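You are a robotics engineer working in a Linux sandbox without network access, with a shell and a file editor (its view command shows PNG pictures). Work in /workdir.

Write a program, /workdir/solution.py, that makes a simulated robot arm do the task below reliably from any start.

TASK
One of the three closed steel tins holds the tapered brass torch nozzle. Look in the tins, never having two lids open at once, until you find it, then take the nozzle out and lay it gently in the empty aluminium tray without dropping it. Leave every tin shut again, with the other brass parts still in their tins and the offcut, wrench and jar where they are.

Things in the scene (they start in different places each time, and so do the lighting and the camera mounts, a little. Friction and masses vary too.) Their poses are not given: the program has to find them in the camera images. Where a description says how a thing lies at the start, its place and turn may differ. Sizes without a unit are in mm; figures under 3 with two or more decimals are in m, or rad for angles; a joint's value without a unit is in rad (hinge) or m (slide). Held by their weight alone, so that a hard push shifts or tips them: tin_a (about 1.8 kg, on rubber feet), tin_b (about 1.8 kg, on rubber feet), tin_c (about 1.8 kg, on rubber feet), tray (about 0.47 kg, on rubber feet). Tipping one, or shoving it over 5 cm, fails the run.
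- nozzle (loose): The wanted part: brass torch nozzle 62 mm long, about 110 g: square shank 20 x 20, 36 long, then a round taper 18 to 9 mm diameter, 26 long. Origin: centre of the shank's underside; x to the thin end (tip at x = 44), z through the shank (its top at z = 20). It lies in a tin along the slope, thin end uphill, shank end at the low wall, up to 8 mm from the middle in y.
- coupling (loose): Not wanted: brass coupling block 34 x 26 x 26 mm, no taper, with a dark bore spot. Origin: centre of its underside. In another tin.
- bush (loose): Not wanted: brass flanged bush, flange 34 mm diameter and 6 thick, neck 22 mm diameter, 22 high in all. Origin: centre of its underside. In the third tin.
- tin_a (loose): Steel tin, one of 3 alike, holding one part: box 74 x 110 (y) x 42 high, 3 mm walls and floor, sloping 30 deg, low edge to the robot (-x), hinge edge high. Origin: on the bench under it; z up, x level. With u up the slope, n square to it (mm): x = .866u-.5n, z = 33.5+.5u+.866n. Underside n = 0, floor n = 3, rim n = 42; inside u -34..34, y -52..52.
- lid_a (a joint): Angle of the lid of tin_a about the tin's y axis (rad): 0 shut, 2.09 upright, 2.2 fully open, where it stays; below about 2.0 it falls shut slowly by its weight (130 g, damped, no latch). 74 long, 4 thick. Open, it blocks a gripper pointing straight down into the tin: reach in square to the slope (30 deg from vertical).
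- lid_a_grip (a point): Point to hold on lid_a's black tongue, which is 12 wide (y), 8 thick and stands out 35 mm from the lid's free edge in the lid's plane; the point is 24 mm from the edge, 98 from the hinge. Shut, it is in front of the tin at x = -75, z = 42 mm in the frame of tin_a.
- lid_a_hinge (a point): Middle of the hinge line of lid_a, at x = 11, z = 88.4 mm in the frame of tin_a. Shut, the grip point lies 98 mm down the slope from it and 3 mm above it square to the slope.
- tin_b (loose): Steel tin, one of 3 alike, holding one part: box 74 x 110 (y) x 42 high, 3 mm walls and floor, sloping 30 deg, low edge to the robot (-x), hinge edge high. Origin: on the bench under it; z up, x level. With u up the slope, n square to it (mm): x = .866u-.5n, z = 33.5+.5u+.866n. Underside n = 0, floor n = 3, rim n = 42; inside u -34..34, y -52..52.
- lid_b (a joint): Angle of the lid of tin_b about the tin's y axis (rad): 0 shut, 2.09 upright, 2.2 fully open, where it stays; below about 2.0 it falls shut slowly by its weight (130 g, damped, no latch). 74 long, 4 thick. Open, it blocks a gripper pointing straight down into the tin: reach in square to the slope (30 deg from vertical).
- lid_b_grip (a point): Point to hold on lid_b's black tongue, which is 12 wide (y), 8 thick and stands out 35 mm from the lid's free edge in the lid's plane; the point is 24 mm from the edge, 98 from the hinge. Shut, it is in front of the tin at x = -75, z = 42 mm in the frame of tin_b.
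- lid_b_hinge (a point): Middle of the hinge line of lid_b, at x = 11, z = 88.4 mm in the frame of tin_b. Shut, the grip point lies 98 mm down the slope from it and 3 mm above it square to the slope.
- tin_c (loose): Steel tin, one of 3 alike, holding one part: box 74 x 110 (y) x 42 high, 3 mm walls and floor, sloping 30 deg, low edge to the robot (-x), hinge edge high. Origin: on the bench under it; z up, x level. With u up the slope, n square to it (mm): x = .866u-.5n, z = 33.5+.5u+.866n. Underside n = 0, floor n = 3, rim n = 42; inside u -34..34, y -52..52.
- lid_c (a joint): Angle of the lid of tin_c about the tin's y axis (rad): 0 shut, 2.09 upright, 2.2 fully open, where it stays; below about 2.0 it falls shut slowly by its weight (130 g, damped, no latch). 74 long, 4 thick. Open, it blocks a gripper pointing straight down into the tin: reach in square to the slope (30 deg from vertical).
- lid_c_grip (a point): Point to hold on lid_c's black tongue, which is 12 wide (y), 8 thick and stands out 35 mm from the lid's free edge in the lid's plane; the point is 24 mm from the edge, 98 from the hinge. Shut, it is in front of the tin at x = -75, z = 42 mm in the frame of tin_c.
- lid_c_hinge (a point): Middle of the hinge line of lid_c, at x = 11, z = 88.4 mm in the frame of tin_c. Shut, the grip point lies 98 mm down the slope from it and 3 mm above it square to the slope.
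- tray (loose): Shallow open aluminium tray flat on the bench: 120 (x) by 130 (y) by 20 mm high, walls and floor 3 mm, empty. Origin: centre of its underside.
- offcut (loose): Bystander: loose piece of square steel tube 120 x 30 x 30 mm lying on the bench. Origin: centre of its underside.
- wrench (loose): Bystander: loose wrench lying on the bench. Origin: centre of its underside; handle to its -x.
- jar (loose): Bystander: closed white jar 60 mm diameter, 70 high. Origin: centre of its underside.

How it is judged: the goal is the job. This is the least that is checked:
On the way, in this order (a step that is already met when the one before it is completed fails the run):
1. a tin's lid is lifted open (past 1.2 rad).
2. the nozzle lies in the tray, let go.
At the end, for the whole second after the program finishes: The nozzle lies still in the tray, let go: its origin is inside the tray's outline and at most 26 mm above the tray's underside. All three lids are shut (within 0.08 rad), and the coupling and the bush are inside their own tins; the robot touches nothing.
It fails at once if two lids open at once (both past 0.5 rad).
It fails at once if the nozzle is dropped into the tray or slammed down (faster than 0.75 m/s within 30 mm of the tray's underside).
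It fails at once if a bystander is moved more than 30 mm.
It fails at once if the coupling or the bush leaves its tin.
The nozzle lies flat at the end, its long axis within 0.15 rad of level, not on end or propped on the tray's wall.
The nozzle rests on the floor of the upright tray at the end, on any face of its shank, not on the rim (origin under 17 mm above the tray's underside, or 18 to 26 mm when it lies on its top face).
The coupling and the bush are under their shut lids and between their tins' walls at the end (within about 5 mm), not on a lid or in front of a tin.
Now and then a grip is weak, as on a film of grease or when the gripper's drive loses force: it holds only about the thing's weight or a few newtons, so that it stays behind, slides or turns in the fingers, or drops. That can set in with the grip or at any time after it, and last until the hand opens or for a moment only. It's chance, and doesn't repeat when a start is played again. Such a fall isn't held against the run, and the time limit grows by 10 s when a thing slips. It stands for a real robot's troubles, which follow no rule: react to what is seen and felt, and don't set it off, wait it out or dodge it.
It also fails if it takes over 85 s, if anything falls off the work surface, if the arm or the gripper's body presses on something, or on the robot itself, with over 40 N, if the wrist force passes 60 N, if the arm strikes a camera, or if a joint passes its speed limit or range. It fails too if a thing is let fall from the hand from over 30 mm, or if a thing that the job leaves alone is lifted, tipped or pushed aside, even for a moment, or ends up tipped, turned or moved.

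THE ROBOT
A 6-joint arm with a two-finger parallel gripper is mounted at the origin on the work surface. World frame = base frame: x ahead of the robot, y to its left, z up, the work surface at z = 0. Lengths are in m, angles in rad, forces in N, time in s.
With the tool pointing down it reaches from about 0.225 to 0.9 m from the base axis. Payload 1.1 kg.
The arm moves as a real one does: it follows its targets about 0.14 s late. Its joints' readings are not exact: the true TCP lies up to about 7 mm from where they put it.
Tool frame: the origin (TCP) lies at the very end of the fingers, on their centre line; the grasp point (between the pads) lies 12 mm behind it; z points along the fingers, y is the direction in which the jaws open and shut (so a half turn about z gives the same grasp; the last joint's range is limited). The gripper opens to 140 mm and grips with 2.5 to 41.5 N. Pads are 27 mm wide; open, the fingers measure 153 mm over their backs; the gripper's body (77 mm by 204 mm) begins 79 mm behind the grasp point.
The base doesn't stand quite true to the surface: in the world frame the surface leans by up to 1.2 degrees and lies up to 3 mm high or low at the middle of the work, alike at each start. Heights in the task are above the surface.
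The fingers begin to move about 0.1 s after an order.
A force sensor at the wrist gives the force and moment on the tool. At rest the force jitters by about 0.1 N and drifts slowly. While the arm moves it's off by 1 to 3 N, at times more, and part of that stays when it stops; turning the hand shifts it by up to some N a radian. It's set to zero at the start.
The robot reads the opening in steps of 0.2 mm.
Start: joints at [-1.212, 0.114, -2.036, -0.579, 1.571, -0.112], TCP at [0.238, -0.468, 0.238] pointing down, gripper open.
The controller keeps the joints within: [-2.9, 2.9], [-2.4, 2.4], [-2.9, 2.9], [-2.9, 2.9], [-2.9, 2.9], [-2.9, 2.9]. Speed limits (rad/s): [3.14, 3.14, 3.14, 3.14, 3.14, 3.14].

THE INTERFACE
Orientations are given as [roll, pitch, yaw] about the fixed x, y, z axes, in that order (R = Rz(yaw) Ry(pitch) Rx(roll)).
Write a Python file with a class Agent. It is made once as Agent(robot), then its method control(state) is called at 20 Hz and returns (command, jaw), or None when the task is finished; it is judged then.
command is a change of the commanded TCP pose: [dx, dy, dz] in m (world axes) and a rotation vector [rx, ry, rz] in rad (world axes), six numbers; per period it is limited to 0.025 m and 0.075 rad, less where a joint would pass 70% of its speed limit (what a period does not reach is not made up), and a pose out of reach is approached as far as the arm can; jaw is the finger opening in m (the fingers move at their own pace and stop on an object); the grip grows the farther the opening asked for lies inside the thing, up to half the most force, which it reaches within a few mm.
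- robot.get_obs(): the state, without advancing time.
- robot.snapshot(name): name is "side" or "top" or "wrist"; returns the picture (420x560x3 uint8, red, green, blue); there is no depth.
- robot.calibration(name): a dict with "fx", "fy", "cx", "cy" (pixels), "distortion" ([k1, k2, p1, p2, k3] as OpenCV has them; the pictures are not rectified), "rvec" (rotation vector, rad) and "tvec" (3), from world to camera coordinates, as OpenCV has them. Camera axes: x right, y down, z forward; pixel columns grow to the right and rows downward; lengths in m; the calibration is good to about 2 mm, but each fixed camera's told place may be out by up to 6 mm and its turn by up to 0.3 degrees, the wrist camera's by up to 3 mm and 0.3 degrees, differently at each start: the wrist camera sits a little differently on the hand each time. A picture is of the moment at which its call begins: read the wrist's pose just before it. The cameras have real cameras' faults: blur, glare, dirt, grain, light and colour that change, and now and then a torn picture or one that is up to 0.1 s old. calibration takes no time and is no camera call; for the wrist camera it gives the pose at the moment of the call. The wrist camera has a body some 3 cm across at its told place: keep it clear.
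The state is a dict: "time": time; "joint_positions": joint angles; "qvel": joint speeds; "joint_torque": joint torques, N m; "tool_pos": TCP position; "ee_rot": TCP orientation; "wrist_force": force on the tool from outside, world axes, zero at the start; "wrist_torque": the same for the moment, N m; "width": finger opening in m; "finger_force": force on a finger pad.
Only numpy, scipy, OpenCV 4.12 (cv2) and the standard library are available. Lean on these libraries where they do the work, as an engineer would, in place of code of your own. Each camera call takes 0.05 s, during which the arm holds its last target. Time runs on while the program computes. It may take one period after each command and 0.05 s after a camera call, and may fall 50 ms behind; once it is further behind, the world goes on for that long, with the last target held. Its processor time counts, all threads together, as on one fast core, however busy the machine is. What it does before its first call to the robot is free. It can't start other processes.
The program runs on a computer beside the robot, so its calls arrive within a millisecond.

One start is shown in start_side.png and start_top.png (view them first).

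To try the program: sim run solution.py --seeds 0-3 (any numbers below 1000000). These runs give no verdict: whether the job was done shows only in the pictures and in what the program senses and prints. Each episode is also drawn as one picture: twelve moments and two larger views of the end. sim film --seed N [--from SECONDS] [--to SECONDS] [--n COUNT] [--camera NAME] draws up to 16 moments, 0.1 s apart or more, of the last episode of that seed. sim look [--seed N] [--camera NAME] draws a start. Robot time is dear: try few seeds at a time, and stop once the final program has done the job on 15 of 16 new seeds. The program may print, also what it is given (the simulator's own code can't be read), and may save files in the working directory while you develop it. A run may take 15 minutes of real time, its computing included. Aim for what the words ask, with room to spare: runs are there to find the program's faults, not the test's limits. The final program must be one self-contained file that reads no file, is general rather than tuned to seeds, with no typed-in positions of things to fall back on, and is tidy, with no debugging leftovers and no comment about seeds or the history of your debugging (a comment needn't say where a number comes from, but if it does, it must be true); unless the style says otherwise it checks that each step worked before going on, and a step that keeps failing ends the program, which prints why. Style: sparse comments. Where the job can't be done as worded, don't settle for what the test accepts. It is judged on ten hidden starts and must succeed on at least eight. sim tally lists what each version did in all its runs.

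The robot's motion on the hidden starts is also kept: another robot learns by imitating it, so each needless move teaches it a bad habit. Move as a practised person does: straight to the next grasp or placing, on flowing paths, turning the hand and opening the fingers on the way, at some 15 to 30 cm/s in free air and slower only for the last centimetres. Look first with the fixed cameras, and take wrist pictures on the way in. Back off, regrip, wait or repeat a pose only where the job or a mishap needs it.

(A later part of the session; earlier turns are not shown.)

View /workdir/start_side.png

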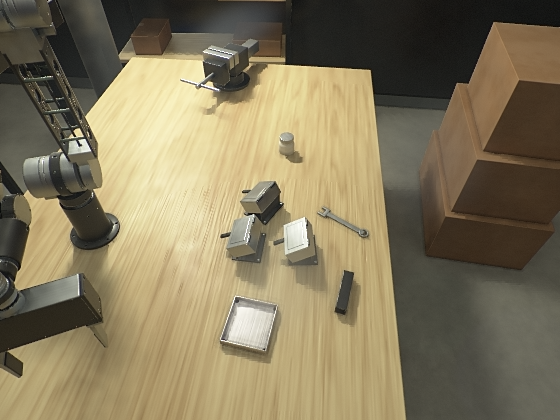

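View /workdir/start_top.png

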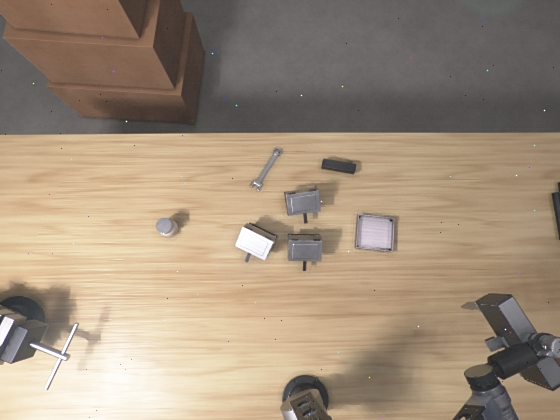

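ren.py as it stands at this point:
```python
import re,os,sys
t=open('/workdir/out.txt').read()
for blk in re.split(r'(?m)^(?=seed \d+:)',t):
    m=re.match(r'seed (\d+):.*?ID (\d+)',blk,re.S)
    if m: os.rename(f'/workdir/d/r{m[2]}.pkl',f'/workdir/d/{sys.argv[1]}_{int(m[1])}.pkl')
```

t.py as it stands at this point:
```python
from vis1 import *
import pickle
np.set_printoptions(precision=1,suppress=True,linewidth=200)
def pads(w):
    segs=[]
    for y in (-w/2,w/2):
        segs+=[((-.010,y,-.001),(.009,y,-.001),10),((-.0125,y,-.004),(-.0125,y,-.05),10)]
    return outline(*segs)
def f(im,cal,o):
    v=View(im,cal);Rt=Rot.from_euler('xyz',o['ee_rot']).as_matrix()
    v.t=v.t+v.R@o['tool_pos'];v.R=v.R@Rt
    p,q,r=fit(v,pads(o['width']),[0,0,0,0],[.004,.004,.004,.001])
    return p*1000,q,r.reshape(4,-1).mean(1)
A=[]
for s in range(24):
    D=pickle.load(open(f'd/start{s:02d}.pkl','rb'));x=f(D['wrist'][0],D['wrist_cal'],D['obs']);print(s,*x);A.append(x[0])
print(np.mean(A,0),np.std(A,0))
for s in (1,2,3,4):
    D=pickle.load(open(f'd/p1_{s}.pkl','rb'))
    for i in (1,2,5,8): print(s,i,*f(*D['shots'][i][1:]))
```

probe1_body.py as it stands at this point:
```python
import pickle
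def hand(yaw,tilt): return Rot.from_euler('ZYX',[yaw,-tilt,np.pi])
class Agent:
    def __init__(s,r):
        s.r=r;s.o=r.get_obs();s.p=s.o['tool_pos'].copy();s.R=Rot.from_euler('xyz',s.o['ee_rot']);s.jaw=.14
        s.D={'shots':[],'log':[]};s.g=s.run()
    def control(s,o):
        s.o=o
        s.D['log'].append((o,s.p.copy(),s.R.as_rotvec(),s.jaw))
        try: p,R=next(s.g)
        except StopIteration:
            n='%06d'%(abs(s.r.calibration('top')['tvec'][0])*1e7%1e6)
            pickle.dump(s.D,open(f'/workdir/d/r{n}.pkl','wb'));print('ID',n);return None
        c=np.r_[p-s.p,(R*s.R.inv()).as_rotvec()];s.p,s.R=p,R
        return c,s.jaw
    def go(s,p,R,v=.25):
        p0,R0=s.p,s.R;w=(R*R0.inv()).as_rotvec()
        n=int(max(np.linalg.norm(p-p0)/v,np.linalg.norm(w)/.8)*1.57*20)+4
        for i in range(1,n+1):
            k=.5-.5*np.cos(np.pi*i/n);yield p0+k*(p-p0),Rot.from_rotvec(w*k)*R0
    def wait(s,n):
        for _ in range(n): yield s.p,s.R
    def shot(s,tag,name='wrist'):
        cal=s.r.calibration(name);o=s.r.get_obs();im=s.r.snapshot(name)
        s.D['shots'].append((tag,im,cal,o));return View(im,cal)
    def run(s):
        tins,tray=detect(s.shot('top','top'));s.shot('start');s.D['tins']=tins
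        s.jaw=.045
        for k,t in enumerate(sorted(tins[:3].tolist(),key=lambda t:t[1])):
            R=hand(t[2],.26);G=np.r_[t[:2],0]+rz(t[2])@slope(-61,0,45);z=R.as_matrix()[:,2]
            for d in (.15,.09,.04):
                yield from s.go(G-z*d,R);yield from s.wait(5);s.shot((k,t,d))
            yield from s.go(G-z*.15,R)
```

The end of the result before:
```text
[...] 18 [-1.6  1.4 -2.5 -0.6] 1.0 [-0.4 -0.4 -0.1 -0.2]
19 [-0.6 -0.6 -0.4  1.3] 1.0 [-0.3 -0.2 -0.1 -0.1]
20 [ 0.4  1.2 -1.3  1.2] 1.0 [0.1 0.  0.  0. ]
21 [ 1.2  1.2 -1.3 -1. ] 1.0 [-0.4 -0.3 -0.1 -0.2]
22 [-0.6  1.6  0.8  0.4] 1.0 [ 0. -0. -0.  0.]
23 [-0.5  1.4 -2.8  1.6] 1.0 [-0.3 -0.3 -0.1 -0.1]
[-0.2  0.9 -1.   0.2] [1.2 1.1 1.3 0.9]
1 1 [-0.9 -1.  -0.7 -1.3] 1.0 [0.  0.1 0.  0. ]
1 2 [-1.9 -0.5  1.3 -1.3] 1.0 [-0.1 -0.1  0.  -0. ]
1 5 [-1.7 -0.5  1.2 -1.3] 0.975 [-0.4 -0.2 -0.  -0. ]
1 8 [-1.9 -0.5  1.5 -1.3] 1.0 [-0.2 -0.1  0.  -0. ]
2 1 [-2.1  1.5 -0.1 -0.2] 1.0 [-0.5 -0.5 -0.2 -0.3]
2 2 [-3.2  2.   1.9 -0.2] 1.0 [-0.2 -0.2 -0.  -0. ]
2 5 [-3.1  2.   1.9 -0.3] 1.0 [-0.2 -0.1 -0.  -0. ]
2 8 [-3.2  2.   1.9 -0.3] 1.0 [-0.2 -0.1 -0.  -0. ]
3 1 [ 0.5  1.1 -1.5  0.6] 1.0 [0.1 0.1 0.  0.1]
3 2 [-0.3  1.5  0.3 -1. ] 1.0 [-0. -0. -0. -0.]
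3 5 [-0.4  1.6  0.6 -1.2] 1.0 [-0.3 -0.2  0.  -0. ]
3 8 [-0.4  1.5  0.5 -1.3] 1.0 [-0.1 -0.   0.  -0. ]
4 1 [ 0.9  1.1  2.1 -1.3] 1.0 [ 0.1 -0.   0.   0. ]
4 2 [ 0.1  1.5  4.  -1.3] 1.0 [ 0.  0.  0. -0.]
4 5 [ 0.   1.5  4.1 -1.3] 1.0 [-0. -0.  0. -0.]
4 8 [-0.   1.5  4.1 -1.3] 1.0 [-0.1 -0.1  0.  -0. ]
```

```bash
cd /workdir; cat > t.py <<'E'
import pickle,numpy as np
from scipy.spatial.transform import Rotation as Rot
np.set_printoptions(precision=2,suppress=True,linewidth=200)
D=pickle.load(open('d/p1_2.pkl','rb'))
for i,(o,p,r,j) in enumerate(D['log'][:110]):
    if i<24 or i%3==0: print('%.2f'%o['time'],(o['tool_pos']-p)*1000,(Rot.from_euler('xyz',o['ee_rot'])*Rot.from_rotvec(r).inv()).as_rotvec()*1000,'%.1f'%(o['width']*1000),o['wrist_force'],o['joint_positions'])
E
python3 t.py
```

View /workdir/pics/film_40_1.png

```text
0.00 [0. 0. 0.] [ 0. -0. -0.] 139.6 [0. 0. 0.] [-1.21  0.11 -2.04 -0.58  1.57 -0.11]
0.28 [-0.17 -0.28  0.05] [ 0.14  0.12 -0.31] 139.6 [-0.18 -0.04 -0.21] [-1.21  0.11 -2.04 -0.58  1.57 -0.11]
0.33 [-0.7  -1.11  0.17] [ 0.63  0.5  -1.25] 139.6 [ 0.18 -0.15 -0.13] [-1.21  0.11 -2.04 -0.58  1.57 -0.11]
0.38 [-1.58 -2.47  0.37] [ 1.43  1.16 -2.79] 134.8 [-0.44 -0.26 -0.  ] [-1.21  0.11 -2.04 -0.58  1.57 -0.11]
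0.43 [-2.47 -4.3   0.86] [ 1.47  1.65 -4.51] 126.1 [-0.33 -0.5  -0.37] [-1.21  0.11 -2.04 -0.58  1.57 -0.11]
0.48 [-3.36 -6.03  1.33] [ 1.35  2.1  -6.37] 116.0 [ 0.06 -0.17 -0.05] [-1.21  0.11 -2.04 -0.58  1.57 -0.11]
0.53 [-4.24 -7.4   1.57] [ 2.03  2.6  -8.05] 105.3 [ 0.11 -0.33  0.13] [-1.21  0.11 -2.04 -0.58  1.57 -0.11]
0.58 [-5.12 -8.6   1.71] [ 2.95  3.2  -9.58] 94.6 [ 0.39 -0.15  0.26] [-1.2   0.11 -2.05 -0.59  1.57 -0.11]
0.63 [-5.97 -9.77  1.86] [  3.83   3.82 -11.02] 83.8 [-0.98  0.48 -0.04] [-1.2   0.1  -2.05 -0.59  1.57 -0.11]
0.68 [ -6.77 -10.95   2.04] [  4.63   4.41 -12.4 ] 72.9 [ 0.26 -0.08  0.5 ] [-1.19  0.1  -2.06 -0.6   1.57 -0.1 ]
0.73 [ -7.54 -12.14   2.24] [  5.37   4.97 -13.74] 62.0 [-0.01 -0.82 -0.06] [-1.19  0.1  -2.07 -0.6   1.57 -0.1 ]
0.78 [ -8.29 -13.32   2.44] [  6.08   5.52 -15.05] 51.9 [-0.38 -0.93  0.65] [-1.18  0.09 -2.08 -0.61  1.57 -0.1 ]
0.83 [ -9.03 -14.48   2.63] [  6.77   6.07 -16.35] 47.3 [ 0.11 -0.86  0.32] [-1.17  0.08 -2.09 -0.62  1.58 -0.1 ]
0.88 [ -9.74 -15.62   2.82] [  7.45   6.6  -17.6 ] 45.7 [ 1.05 -0.86  0.94] [-1.16  0.08 -2.1  -0.63  1.58 -0.09]
0.93 [-10.44 -16.72   2.99] [  8.11   7.12 -18.85] 45.3 [-0.62 -0.78  0.12] [-1.15  0.07 -2.11 -0.64  1.58 -0.09]
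0.98 [-11.1  -17.78   3.15] [  8.74   7.61 -20.04] 45.1 [-0.87  0.07  1.6 ] [-1.14  0.06 -2.12 -0.65  1.58 -0.08]
1.03 [-11.74 -18.8    3.31] [  9.34   8.09 -21.19] 44.9 [ 0.13 -0.18  0.48] [-1.12  0.06 -2.14 -0.66  1.58 -0.08]
1.08 [-12.34 -19.76   3.45] [  9.91   8.54 -22.28] 44.9 [ 0.36 -1.18 -0.3 ] [-1.11  0.05 -2.15 -0.67  1.58 -0.07]
1.13 [-12.91 -20.68   3.59] [ 10.44   8.96 -23.32] 44.9 [ 0.05 -1.17  1.13] [-1.1   0.04 -2.17 -0.68  1.58 -0.07]
1.18 [-13.45 -21.53   3.71] [ 10.95   9.36 -24.28] 44.9 [-1.22 -1.38 -0.81] [-1.08  0.04 -2.18 -0.7   1.58 -0.06]
1.23 [-13.95 -22.32   3.84] [ 11.42   9.74 -25.17] 44.9 [-0.81 -1.32  0.26] [-1.06  0.03 -2.19 -0.71  1.58 -0.05]
1.28 [-14.42 -23.05   3.96] [ 11.83  10.06 -26.  ] 44.9 [ 0.05 -2.08 -0.13] [-1.05  0.02 -2.21 -0.72  1.58 -0.04]
1.33 [-14.83 -23.7    4.07] [ 12.19  10.34 -26.75] 44.9 [ 0.18 -1.53 -1.85] [-1.03  0.02 -2.22 -0.74  1.58 -0.03]
1.38 [-15.21 -24.28   4.17] [ 12.51  10.58 -27.42] 44.9 [-0.04 -1.19 -1.77] [-1.01  0.01 -2.24 -0.75  1.58 -0.02]
1.43 [-15.5  -24.76   4.26] [ 12.9   10.62 -27.98] 44.9 [ 0.57 -0.59 -1.83] [-0.99  0.   -2.25 -0.77  1.58 -0.01]
1.58 [-16.07 -25.71   4.45] [ 13.85  10.57 -29.06] 44.9 [-0.17  1.6  -0.09] [-0.92 -0.01 -2.29 -0.82  1.58  0.02]
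1.73 [-16.32 -26.     4.52] [ 14.08  10.67 -29.32] 44.9 [ 0.11 -0.85 -0.73] [-0.84 -0.02 -2.33 -0.87  1.58  0.06]
1.88 [-16.11 -25.52   4.74] [ 13.54  10.01 -28.68] 44.9 [ 0.38 -0.28  1.24] [-0.76 -0.02 -2.36 -0.92  1.57  0.11]
2.03 [-15.36 -24.36   5.14] [ 12.25   8.4  -27.14] 44.9 [-0.29  0.63 -0.08] [-0.68 -0.01 -2.38 -0.97  1.56  0.16]
2.18 [-14.25 -22.42   4.82] [ 11.53   7.54 -24.8 ] 44.9 [ 0.98  2.58 -0.29] [-0.61 -0.   -2.4  -1.02  1.54  0.2 ]
2.33 [-12.72 -19.82   4.41] [ 10.41   6.38 -21.73] 44.9 [ 0.49  0.73 -0.62] [-0.53  0.02 -2.41 -1.06  1.53  0.24]
2.48 [-10.81 -16.64   3.92] [  8.92   4.97 -18.01] 44.9 [-0.34 -0.12  0.25] [-0.47  0.04 -2.41 -1.1   1.51  0.28]
2.63 [ -9.03 -12.77   2.9 ] [  7.48   4.25 -13.78] 44.9 [-0.09 -0.72  0.31] [-0.42  0.06 -2.41 -1.13  1.5   0.31]
2.78 [-6.95 -8.79  1.74] [ 5.4   3.78 -9.52] 44.9 [-0.08  0.83 -1.47] [-0.37  0.08 -2.41 -1.15  1.49  0.33]
2.93 [-3.74 -5.13  1.22] [ 2.55  1.62 -5.37] 44.9 [-0.17  0.85 -0.3 ] [-0.35  0.09 -2.4  -1.16  1.48  0.35]
3.08 [-0.95 -1.36  0.6 ] [-0.01 -0.23 -1.2 ] 44.9 [0.2  0.18 0.06] [-0.33  0.1  -2.4  -1.17  1.48  0.36]
3.23 [-0.13 -0.41  0.55] [-1.   -1.06 -0.41] 44.9 [-0.02 -0.46  0.09] [-0.33  0.1  -2.4  -1.17  1.48  0.36]
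3.43 [-0.79  0.31  5.17] [-1.36 -1.79 -0.56] 44.9 [-0.1   0.11  0.2 ] [-0.33  0.1  -2.4  -1.18  1.48  0.36]
3.58 [-1.57  2.59 19.9 ] [-3.52 -7.28  0.42] 44.9 [0.19 0.13 1.03] [-0.33  0.12 -2.4  -1.21  1.48  0.36]
3.73 [-2.32  3.56 22.18] [-3.06 -4.96  1.2 ] 44.9 [-0.42 -0.93  0.13] [-0.33  0.19 -2.41 -1.28  1.48  0.35]
3.88 [-1.02  2.    9.59] [-1.33  0.02  0.97] 44.9 [-0.41  0.75  0.37] [-0.34  0.27 -2.42 -1.35  1.48  0.35]
4.03 [0.08 0.59 0.48] [-0.51  1.72  0.84] 44.9 [ 0.48 -0.18 -0.64] [-0.34  0.29 -2.42 -1.38  1.48  0.35]
4.23 [0.29 0.17 2.14] [-1.6  -1.97  0.42] 44.9 [-0.32 -0.11  0.27] [-0.34  0.3  -2.42 -1.39  1.48  0.35]
4.38 [-1.58  1.87 15.62] [-3.05 -6.23  0.35] 44.9 [-0.83  0.07  0.75] [-0.34  0.31 -2.42 -1.4   1.48  0.35]
4.53 [-3.49  3.01 20.28] [-2.16 -3.77  0.15] 44.9 [-1.45  0.25  0.7 ] [-0.35  0.36 -2.42 -1.46  1.48  0.34]
4.68 [-3.    1.79  8.78] [-0.06  2.01 -0.23] 44.9 [-0.2  -0.46  0.64] [-0.35  0.43 -2.41 -1.52  1.48  0.34]
4.83 [-1.5   0.39 -0.04] [ 0.44  3.31 -0.34] 44.9 [ 0.51  0.27 -0.25] [-0.35  0.46 -2.41 -1.55  1.48  0.34]
5.03 [ 0.19 -0.34 -0.01] [-1.34 -1.55 -0.08] 44.9 [-0.42  0.12 -0.3 ] [-0.35  0.47 -2.41 -1.55  1.48  0.34]
5.18 [  2.59  -2.47 -10.61] [-1.25 -1.3  -0.09] 44.9 [ 0.14 -0.46 -1.32] [-0.35  0.46 -2.41 -1.54  1.48  0.34]
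5.33 [  4.77  -4.83 -21.03] [-0.42 -0.85 -1.28] 44.9 [ 0.18  0.16 -1.47] [-0.35  0.41 -2.41 -1.49  1.48  0.34]
5.48 [  6.    -5.76 -24.65] [-0.96 -2.33 -1.39] 44.9 [-0.71  0.9  -0.71] [-0.34  0.32 -2.42 -1.41  1.48  0.35]
5.63 [  4.69  -4.89 -21.07] [-1.16 -2.95 -1.21] 44.9 [-0.48  0.52  0.2 ] [-0.34  0.22 -2.42 -1.31  1.48  0.35]
5.78 [  2.84  -3.16 -10.11] [-2.08 -5.62 -1.  ] 44.9 [-0.12  0.07  1.04] [-0.33  0.14 -2.41 -1.23  1.48  0.36]
```

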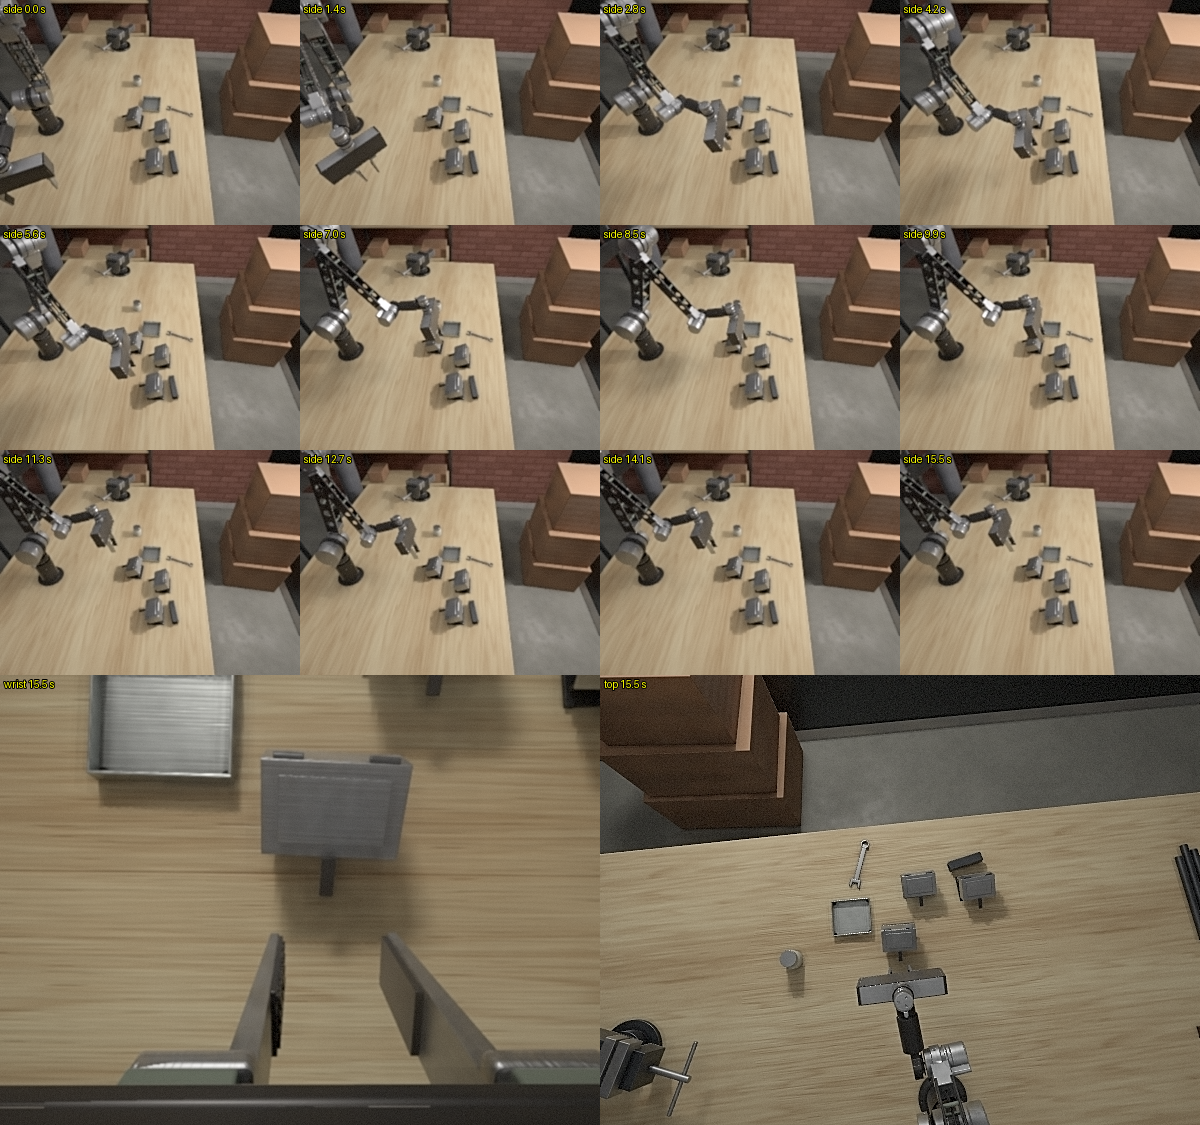

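```bash
cd /workdir; cat > base.py <<'E'
import itertools

import cv2
import numpy as np
from scipy.interpolate import BSpline
from scipy.ndimage import gaussian_filter1d
from scipy.spatial.transform import Rotation

cv2.setNumThreads(1)

SLOPE = np.pi / 6
PAD = 0.012
LID_OPEN = 2.15
GRIP_TILT = 0.26
JAW_OPEN = 0.046
TURN_WEIGHT = np.array([1, 1, 1, 0.24, 0.24])


def turn(yaw):
    c, s = np.cos(yaw), np.sin(yaw)
    return np.array([[c, -s, 0], [s, c, 0], [0, 0, 1.0]])


def place(pose, points):
    return points @ turn(pose[3]).T + pose[:3]


def slope(u, y, n):
    u, y, n = np.broadcast_arrays(u, y, n)
    c, s = np.cos(SLOPE), np.sin(SLOPE)
    return np.stack([c * u - s * n, y, 33.5 + s * u + c * n], -1) / 1000


def on_lid(angle, out, y, up):
    c, s = np.cos(angle), np.sin(angle)
    return slope(37 - out * c + up * s, y, 42 + out * s + up * c)


def hand(pose):
    return Rotation.from_euler('ZYX', [pose[3], -pose[4], np.pi])


def back(pose, distance):
    return np.r_[pose[:3] - distance * hand(pose).apply([0, 0, 1]), pose[3:]]


def outline(*segments):
    points, tangents = [], []
    for a, b, count in segments:
        a, b = np.asarray(a, float), np.asarray(b, float)
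        points += [a + (b - a) * (k + 0.5) / count for k in range(count)]
        tangents += [(b - a) / np.linalg.norm(b - a)] * count
    return np.array(points), np.array(tangents)


def lid_outline(angle):
    def edge(a, b, count):
        return on_lid(angle, *a), on_lid(angle, *b), count
    segments = [edge((109, -4, 7), (109, 4, 7), 6), edge((0, -50, 4), (0, 50, 4), 8)]
    for side in (-1, 1):
        segments += [edge((2, 55 * side, 4), (72, 55 * side, 4), 14),
                     edge((74, 10 * side, 4), (74, 53 * side, 4), 8),
                     edge((77, 5.7 * side, 7), (107, 5.7 * side, 7), 8)]
    return outline(*segments)


def pad_outline(width):
    segments = []
    for y in (-width / 2, width / 2):
        segments += [((-0.010, y, -0.002), (0.009, y, -0.002), 10), ((-0.0125, y, -0.005), (-0.0125, y, -0.05), 10)]
    return outline(*segments)


SHUT_LID = lid_outline(0)
SEARCH = np.array(list(itertools.product(*(np.linspace(-1, 1, n) for n in (9, 9, 5, 7)))), np.float32)


class View:
    def __init__(self, image, calibration):
        self.image = image
        self.lens = calibration
        self.rotation = Rotation.from_rotvec(calibration['rvec']).as_matrix()
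        self.centre = -self.rotation.T @ calibration['tvec']

    def project(self, points):
        lens = self.lens
        q = (points - self.centre) @ self.rotation.T
        x, y = q[..., 0] / q[..., 2], q[..., 1] / q[..., 2]
        k1, k2, p1, p2, k3 = lens['distortion']
        r = np.minimum(x * x + y * y, 1.5)
        gain = 1 + r * (k1 + r * (k2 + r * k3))
        return np.stack([lens['fx'] * (x * gain + 2 * p1 * x * y + p2 * (r + 2 * x * x)) + lens['cx'],
                         lens['fy'] * (y * gain + 2 * p2 * x * y + p1 * (r + 2 * y * y)) + lens['cy']], -1)

    def colours(self, pixels):
        return cv2.remap(self.image, pixels.astype(np.float32), None, cv2.INTER_LINEAR,
                         borderMode=cv2.BORDER_REPLICATE).astype(np.float32) + 12

    def edge_profiles(self, pose, model, half):
        points, tangents = model
        pixels = self.project(place(pose, points))
        along = self.project(place(pose, points + 1e-3 * tangents)) - pixels
        along /= np.linalg.norm(along, axis=1, keepdims=True)
        across = along[:, ::-1] * [1, -1]
        jacobian = np.stack([((self.project(place(pose + step, points)) - pixels) * across).sum(1)
                             for step in np.eye(4) * 1e-4], 1) / 1e-4
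        line = pixels[:, None] + np.arange(-half, half + 1)[:, None] * across[:, None]
        colour = sum(self.colours(line + k * along[:, None]) for k in (-1.5, 0, 1.5))
        change = gaussian_filter1d(colour, 1.2, axis=1, order=1) / gaussian_filter1d(colour, 6, axis=1)
        return np.hypot(change.mean(2), 1.5 * (change[..., 0] - change[..., 2])), jacobian

    def fit(self, model, pose, reach):
        pose, reach = np.array(pose, float), np.array(reach, float)
        rows = np.arange(len(model[0]))
        for half, blur, share in ((36, 2.0, 1.0), (14, 1.0, 0.3)):
            edges, jacobian = self.edge_profiles(pose, model, half)
            score = gaussian_filter1d(edges / (edges + 0.03), blur, axis=1)
            steps = SEARCH * (reach * share).astype(np.float32)
            index = np.clip(steps @ jacobian.T.astype(np.float32) + (half + 0.5), 0, 2 * half).astype(np.int32)
            pose += steps[score.take(index + (rows * (2 * half + 1)).astype(np.int32)).sum(1).argmax()]
        half = 8
        edges, jacobian = self.edge_profiles(pose, model, half)
        offsets = np.arange(-half + 1, half)
        peaks = edges[:, 1:-1] * ((edges[:, 1:-1] >= edges[:, :-2]) & (edges[:, 1:-1] >= edges[:, 2:]))
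        step = np.zeros(4)
        for spread in (2.5, 2, 1.5, 1.5, 1.2, 1.2):
            i = (peaks * np.exp(-0.5 * ((offsets - (jacobian @ step)[:, None]) / spread) ** 2)).argmax(1)
            a, b, c = edges[rows, i], edges[rows, i + 1], edges[rows, i + 2]
            found = offsets[i] + np.clip(0.5 * (a - c) / np.minimum(a - 2 * b + c, -1e-6), -1, 1)
            weighted = jacobian.T * (b / (b + 0.03) / (1 + ((found - jacobian @ step) / (0.5 * spread)) ** 2))
            step = np.linalg.solve(weighted @ jacobian + np.diag(reach ** -2), weighted @ found)
        return pose + step, np.mean((abs(found - jacobian @ step) < 1.5) & (b > 0.012))


CELL = 0.003
BENCH_X, BENCH_Y = np.arange(0.25, 0.88, CELL), np.arange(-0.6, 0.6, CELL)


class Plan:
    def __init__(self, view, height):
        grid = np.stack(np.meshgrid(BENCH_X, BENCH_Y, [height], indexing='ij'), -1)[:, :, 0]
        colour = np.log(view.colours(view.project(grid)))
        self.grey = colour.mean(2)
        both = cv2.GaussianBlur(np.dstack([self.grey, 1.5 * (colour[..., 0] - colour[..., 2])]), (0, 0), 0.7)
        dx, dy = cv2.Sobel(both, cv2.CV_32F, 0, 1) / 8, cv2.Sobel(both, cv2.CV_32F, 1, 0) / 8
        self.tensor = [(a * b).sum(2) for a, b in ((dx, dx), (dx, dy), (dy, dy))]

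    def edges(self, normal):
        c, s = float(np.cos(normal)), float(np.sin(normal))
        xx, xy, yy = self.tensor
        strength = np.sqrt(np.maximum(xx * (c * c) + xy * (2 * c * s) + yy * (s * s), 0))
        return strength / (strength + 0.06)


def gather(layer, yaw, points):
    cells = np.rint(np.atleast_2d(points) @ turn(yaw).T / CELL).astype(int)
    return sum(np.roll(layer, (-i, -j), (0, 1)) for i, j, _ in cells) / len(cells)


def tin_score(plans, yaw):
    tongue, low, middle, high = plans[1:]
    score = 6 * gather(low.edges(yaw), yaw, slope(-37, [-48, -33, -18, 18, 33, 48], 46))
    score += 4 * gather(high.edges(yaw), yaw, slope(37, [-45, -15, 15, 45], 46))
    for plan, u in ((low, -28), (middle, 0), (high, 28)):
        score += 2 * gather(plan.edges(yaw + np.pi / 2), yaw, slope(u, [-55, 55], 46))
    left, centre, right = (gather(tongue.grey, yaw, slope([-48, -57, -66], y, 46)) for y in (-13, 0, 13))
    return score / 16 + np.clip(np.minimum(left, right) - centre, -0.1, 0.35)


def tray_score(plans, yaw):
    span = np.linspace(-0.05, 0.05, 6)
    ends, flanks = plans[0].edges(yaw), plans[0].edges(yaw + np.pi / 2)
    sides = [gather(ends, yaw, [(x, y, 0) for y in span]) for x in (-0.06, 0.06)]
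    sides += [gather(flanks, yaw, [(x, y, 0) for x in span]) for y in (-0.065, 0.065)]
    return (sum(sides) + 2 * np.min(sides, 0)) / 6


def best_poses(score, top, side, yaws, count, taken=()):
    slack = np.ones((7, 7), np.uint8)
    maps = np.array([score(top, yaw) + 0.7 * cv2.dilate(score(side, yaw), slack) for yaw in yaws])
    best = maps.max(0)
    poses, scores = list(taken), []
    for _ in range(count):
        for pose in poses:
            best[np.hypot(BENCH_X[:, None] - pose[0], BENCH_Y - pose[1]) < 0.1] = 0
        i, j = np.unravel_index(best.argmax(), best.shape)
        poses.append(np.array([BENCH_X[i], BENCH_Y[j], 0, yaws[maps[:, i, j].argmax()]]))
        scores.append(best[i, j])
    return poses[len(taken):], scores


def survey(*views):
    top, side = ([Plan(view, z) for z in (0.02, 0.045, 0.057, 0.072, 0.087)] for view in views)
    tins, scores = best_poses(tin_score, top, side, np.linspace(-1.1, 1.1, 23), 4)
    trays, tray_scores = best_poses(tray_score, top, side, np.linspace(-0.8, 0.8, 17), 2, tins[:3])
    return tins, scores, trays, tray_scores


def curve(*controls):
    controls = np.array(controls)
    degree = min(3, len(controls) - 1)
    knots = np.r_[[0] * degree, np.linspace(0, 1, len(controls) - degree + 1), [1] * degree]
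    return BSpline(knots, controls, degree)(np.linspace(0, 1, 120))


def schedule(path, speed, creep):
    steps = np.diff(path * TURN_WEIGHT, axis=0)
    lengths = np.maximum(np.linalg.norm(steps, axis=1), 1e-7)
    left = np.r_[np.cumsum(lengths[::-1])[::-1], 0]
    bend = np.linalg.norm(np.diff(steps / lengths[:, None], axis=0), axis=1) / lengths[1:]
    limit = np.minimum(speed, creep + 3.5 * left)
    limit[1:-1] = np.minimum(limit[1:-1], np.sqrt(1.2 / (bend + 1e-6)))
    limit[[0, -1]] = 0
    for i, length in enumerate(lengths):
        limit[i + 1] = min(limit[i + 1], np.sqrt(limit[i] ** 2 + 1.8 * length))
    for i, length in reversed(list(enumerate(lengths))):
        limit[i] = min(limit[i], np.sqrt(limit[i + 1] ** 2 + 1.6 * length))
    return np.r_[0, np.cumsum(2 * lengths / (limit[1:] + limit[:-1]))], left
E
cat > t.py <<'E'
from base import *
import pickle,time
np.set_printoptions(precision=2,suppress=True,linewidth=200)
for s in range(24):
    D=pickle.load(open(f'd/start{s:02d}.pkl','rb'));t=time.process_time()
    a,b,c,d=survey(View(D['top'][0],D['top_cal']),View(D['side'][0],D['side_cal']))
    print(s,'%.2f'%(time.process_time()-t),*[x[[0,1,3]] for x in a[:3]],np.array(b),c[0][[0,1,3]],np.array(d))
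E
python3 t.py
cat > probe2_body.py <<'E'
import pickle
class Agent:
    def __init__(s,r):
        s.r=r;s.o=r.get_obs();s.pose=np.r_[s.o['tool_pos'],s.o['ee_rot'][2],0];s.sent=s.pose.copy();s.jaw=.14;s.mount=np.zeros(3)
        s.D={'shots':[],'log':[]};s.g=s.run();s.tag=''
    def control(s,o):
        s.o=o
        s.D['log'].append((o,s.pose.copy(),s.jaw,s.tag))
        try: next(s.g)
        except StopIteration:
            n='%06d'%(abs(s.r.calibration('top')['tvec'][0])*1e7%1e6)
            pickle.dump(s.D,open(f'/workdir/d/r{n}.pkl','wb'));print('ID',n);return None
        d=s.pose-s.sent;d/=max(1,np.linalg.norm(d[:3])/.024,np.linalg.norm(d[3:])/.07)
        c=np.r_[d[:3],(hand(s.sent+d)*hand(s.sent).inv()).as_rotvec()];s.sent=s.sent+d
        return c,s.jaw
    def follow(s,path,speed=.28,creep=.05):
        T,left=schedule(path,speed,creep);t0=s.o['time']-.05;t=0;s.shift=np.zeros(5);sh=np.zeros(5)
        while t<T[-1] or abs(s.shift-sh).max()>3e-4:
            t=s.o['time']-t0;sh+=.35*(s.shift-sh)
            s.pose=np.array([np.interp(t,T,c) for c in path.T])+sh
            yield np.interp(t,T,left)
    def wait(s,n):
        for _ in range(n): yield
    def shot(s,tag,name='wrist'):
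        cal=s.r.calibration(name);o=s.r.get_obs();im=s.r.snapshot(name)
        v=View(im,cal)
        if name=='wrist': v.centre=v.centre-Rotation.from_euler('xyz',o['ee_rot']).apply(s.mount)
        s.D['shots'].append((tag,v.image,cal,v.centre,o));return v
    def run(s):
        tins=survey(s.shot('top','top'),s.shot('side','side'))[0][:3]
        v=s.shot('start');R=Rotation.from_euler('xyz',s.o['ee_rot']).as_matrix()
        v.centre=R.T@(v.centre-s.o['tool_pos']);v.rotation=v.rotation@R
        s.mount=v.fit(pad_outline(s.o['width']),[0,0,0,0],[.004,.004,.004,.001])[0][:3]
        s.jaw=JAW_OPEN
        def grip(t,a,tilt): return back(np.r_[place(t,on_lid(a,98,0,3)),t[3],tilt],-PAD)
        for k,t in enumerate(sorted(tins,key=lambda t:t[1])):
            s.tag='go'
            g=grip(t,0,GRIP_TILT);marks=[.13,.07,.025];reach=[.018,.018,.014,.14]
            path=curve(s.pose,*([back(s.pose,.06),back(s.pose,.15)] if k else []),back(g,.17),back(g,.08),g)
            for left in s.follow(path):
                if marks and left<marks[0]:
                    m=marks.pop(0);t2,q=s.shot(('app',k,t)).fit(SHUT_LID,t,reach);print(k,m,(t2*1000).round(1),round(q,2))
                    if q>.6: t=t2;s.shift=grip(t,0,GRIP_TILT)-g;reach=[.008,.008,.012,.04]
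                yield
            yield from s.wait(3)
            s.tag='close';s.jaw=[.011,.010,.009][k]
            t,q=s.shot(('at',k,t)).fit(SHUT_LID,t,[.005,.005,.006,.02]);print(k,'at',(t*1000).round(1),round(q,2))
            yield from s.wait(8)
            s.shot(('held',k,t))
            s.tag='open'
            A=np.linspace(0,1,80)
            path=np.array([grip(t,a*LID_OPEN,GRIP_TILT+a*(SLOPE-GRIP_TILT)) for a in A]);path+=(s.pose-path[0])
            yield from s.follow(path,.2,.03)
            yield from s.wait(4);s.shot(('top',k,t));s.tag='look'
            j=s.jaw;s.jaw=JAW_OPEN;yield from s.wait(7);s.shot(('look',k,t))
            p0=s.pose.copy();q=np.r_[place(t,slope(-12,0,70)),t[3],SLOPE];m=np.r_[place(t,slope(0,0,115)),t[3],SLOPE]
            yield from s.follow(curve(p0,m,q));yield from s.wait(4);s.shot(('near',k,t));yield from s.follow(curve(q,m,p0));yield from s.wait(2)
            s.jaw=j;yield from s.wait(7);s.tag='shut'
            yield from s.follow(path[::-1][:-1],.2,.03)
            s.jaw=JAW_OPEN;yield from s.wait(5);s.shot(('shut',k,t))
        yield from s.follow(curve(s.pose,back(s.pose,.1)))
E
cat base.py probe2_body.py > probe2.py; sim run probe2.py --seeds 1-2 > out.txt; cat out.txt; python3 ren.py p2
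```

```text
0 0.30 [ 0.54 -0.36 -0.1 ] [0.63 0.02 0.2 ] [ 0.6   0.38 -0.2 ] [1.77 1.72 1.49 1.1 ] [ 0.64 -0.2  -0.2 ] [1.19 0.68]
1 0.27 [0.51 0.08 0.  ] [ 0.68 -0.    0.  ] [ 0.65 -0.19  0.1 ] [1.74 1.72 1.7  1.3 ] [0.59 0.23 0.  ] [1.16 0.63]
2 0.27 [ 0.64  0.19 -0.1 ] [ 0.55 -0.19 -0.7 ] [ 0.68  0.   -0.2 ] [1.8  1.77 1.75 1.41] [ 0.52 -0.36  0.  ] [1.22 0.68]
3 0.29 [ 0.69  0.14 -0.1 ] [ 0.56 -0.11 -0.3 ] [0.55 0.29 0.  ] [1.78 1.77 1.72 1.29] [ 0.63 -0.34  0.2 ] [1.25 0.78]
4 0.27 [ 0.64 -0.19 -0.2 ] [ 0.57  0.1  -0.1 ] [0.51 0.35 0.  ] [1.78 1.77 1.73 1.16] [0.7  0.01 0.  ] [1.14 0.71]
5 0.30 [ 0.52 -0.04 -0.2 ] [ 0.56 -0.3  -0.1 ] [ 0.49  0.39 -0.2 ] [1.84 1.76 1.7  1.2 ] [0.66 0.07 0.1 ] [1.24 0.6 ]
6 0.25 [0.56 0.15 0.1 ] [0.46 0.34 0.2 ] [0.65 0.   0.  ] [1.86 1.84 1.84 1.13] [ 0.6 -0.3  0.1] [1.2  0.67]
7 0.26 [ 0.59 -0.25 -0.1 ] [ 0.62 -0.06  0.1 ] [0.64 0.1  0.2 ] [1.79 1.73 1.73 1.18] [0.53 0.25 0.  ] [1.19 0.69]
8 0.25 [ 0.57 -0.2  -0.1 ] [0.57 0.03 0.  ] [ 0.57  0.26 -0.1 ] [1.75 1.72 1.71 1.03] [ 0.52 -0.39  0.  ] [1.21 0.6 ]
9 0.28 [ 0.64 -0.05  0.2 ] [ 0.47  0.21 -0.2 ] [ 0.57 -0.23 -0.2 ] [1.78 1.76 1.76 1.18] [0.66 0.12 0.1 ] [1.19 0.69]
10 0.29 [ 0.58 -0.07 -0.4 ] [0.54 0.17 0.2 ] [ 0.64 -0.27 -0.1 ] [1.75 1.72 1.71 1.12] [0.6  0.34 0.2 ] [1.23 0.63]
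11 0.26 [ 0.5  -0.14  0.  ] [0.68 0.   0.1 ] [ 0.67 -0.22  0.1 ] [1.63 1.59 1.57 0.99] [ 0.51  0.26 -0.1 ] [1.1  0.55]
12 0.27 [ 0.69  0.11 -0.1 ] [ 0.58 -0.31 -0.2 ] [0.48 0.37 0.  ] [1.77 1.74 1.71 1.13] [ 0.59 -0.05  0.  ] [1.25 0.71]
13 0.28 [ 0.7  -0.13  0.1 ] [0.65 0.28 0.2 ] [ 0.57 -0.21  0.2 ] [1.78 1.72 1.71 1.12] [ 0.6  0.1 -0.2] [1.24 0.67]
14 0.27 [ 0.59 -0.28 -0.2 ] [0.51 0.04 0.1 ] [ 0.66 -0.03  0.6 ] [1.73 1.71 1.67 0.99] [0.55 0.18 0.  ] [1.19 0.66]
15 0.27 [ 0.61 -0.34 -0.1 ] [ 0.68 -0.11  0.2 ] [0.67 0.2  0.2 ] [1.74 1.74 1.39 1.13] [0.51 0.28 0.1 ] [1.09 0.63]
16 0.25 [ 0.62 -0.22  0.1 ] [0.47 0.22 0.4 ] [0.49 0.38 0.2 ] [1.78 1.73 1.7  1.24] [ 0.61 -0.04  0.2 ] [1.25 0.78]
17 0.27 [ 0.59 -0.27  0.  ] [0.6  0.12 0.1 ] [0.54 0.32 0.1 ] [1.74 1.73 1.72 0.99] [ 0.56 -0.06 -0.2 ] [1.19 0.61]
18 0.29 [0.53 0.03 0.1 ] [ 0.5  -0.39 -0.7 ] [0.6  0.23 0.  ] [1.83 1.82 1.82 1.21] [ 0.68 -0.07 -0.2 ] [1.26 0.72]
19 0.28 [0.5  0.14 0.  ] [ 0.52 -0.36 -0.1 ] [0.61 0.29 0.  ] [1.81 1.76 1.75 1.02] [ 0.52 -0.03  0.  ] [1.19 0.62]
20 0.24 [ 0.54 -0.01 -0.1 ] [ 0.65  0.23 -0.2 ] [ 0.49 -0.2   0.2 ] [1.79 1.79 1.74 1.19] [ 0.65 -0.24  0.1 ] [1.18 0.63]
21 0.28 [ 0.51 -0.19  0.1 ] [ 0.68 -0.01 -0.2 ] [ 0.61  0.36 -0.2 ] [1.8  1.79 1.62 1.06] [ 0.68 -0.24  0.1 ] [1.19 0.73]
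22 0.28 [ 0.6  -0.14  0.1 ] [ 0.6  -0.29  0.1 ] [ 0.54  0.04 -0.2 ] [1.82 1.77 1.74 1.24] [0.53 0.23 0.1 ] [1.15 0.64]
23 0.27 [0.68 0.18 0.2 ] [ 0.56 -0.08 -0.2 ] [0.57 0.38 0.4 ] [1.77 1.74 1.72 1.23] [ 0.57 -0.25  0.2 ] [1.07 0.68]
seed 1: stopped at 15.35 s: the force at the wrist passed 60 N (15.35 s, 0.24 s of it while the program computed)
  peaks (forces smoothed over 0.04 s; joint_speed as a share of its limit): {'wrist_N': 60.59, 'joint_speed': 0.3}
  printed:
    0 0.13 [ 656.2 -202.6   -3.5   53.1] 0.82
    0 0.07 [ 6.546e+02 -2.038e+02 -3.000e-01  5.170e+01] 0.86
    0 0.025 [ 653.9 -204.3    1.1   50.6] 0.82
    0 at [ 654.4 -204.9    2.9   43.8] 0.86
    1 0.13 [686.5 -11.   -7.1   2.3] 0.69
    1 0.07 [ 6.858e+02 -1.140e+01 -3.000e-01  9.400e+00] 0.95
    1 0.025 [689.5 -12.1 -10.3   7.5] 0.93
    1 at [685.  -13.    0.7   8.1] 0.81
seed 2: ran (30.31 s, 0.26 s of it while the program computed)
  peaks (forces smoothed over 0.04 s; joint_speed as a share of its limit): {'wrist_N': 8.86, 'joint_speed': 0.32}
  printed:
    0 0.13 [ 545.2 -195.9    5.9 -729.4] 0.7
    0 0.07 [ 545.9 -194.9    2.3 -729.6] 0.8
    0 0.025 [ 545.3 -195.4    1.7 -728.4] 0.81
    0 at [ 544.4 -195.8    3.2 -731.6] 0.92
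    1 0.13 [ 677.7   -5.     3.6 -182.7] 0.8
    1 0.07 [ 687.3    3.5   -8.1 -162.2] 1.0
    1 0.025 [ 677.7   -4.8    2.5 -191.5] 0.92
    1 at [ 677.6   -4.9    1.9 -192.3] 1.0
    2 0.13 [ 634.   182.9   -1.4 -151.5] 0.88
    2 0.07 [ 633.7  184.3    0.8 -153.9] 0.91
    2 0.025 [ 633.7  184.1    1.  -155.3] 1.0
    2 at [ 633.6  183.9    1.4 -154.5] 1.0
    ID 176161
seed 1 drawn, picture: /workdir/pics/film_42_1.png
seed 2 drawn, picture: /workdir/pics/film_42_2.png
2 run
```

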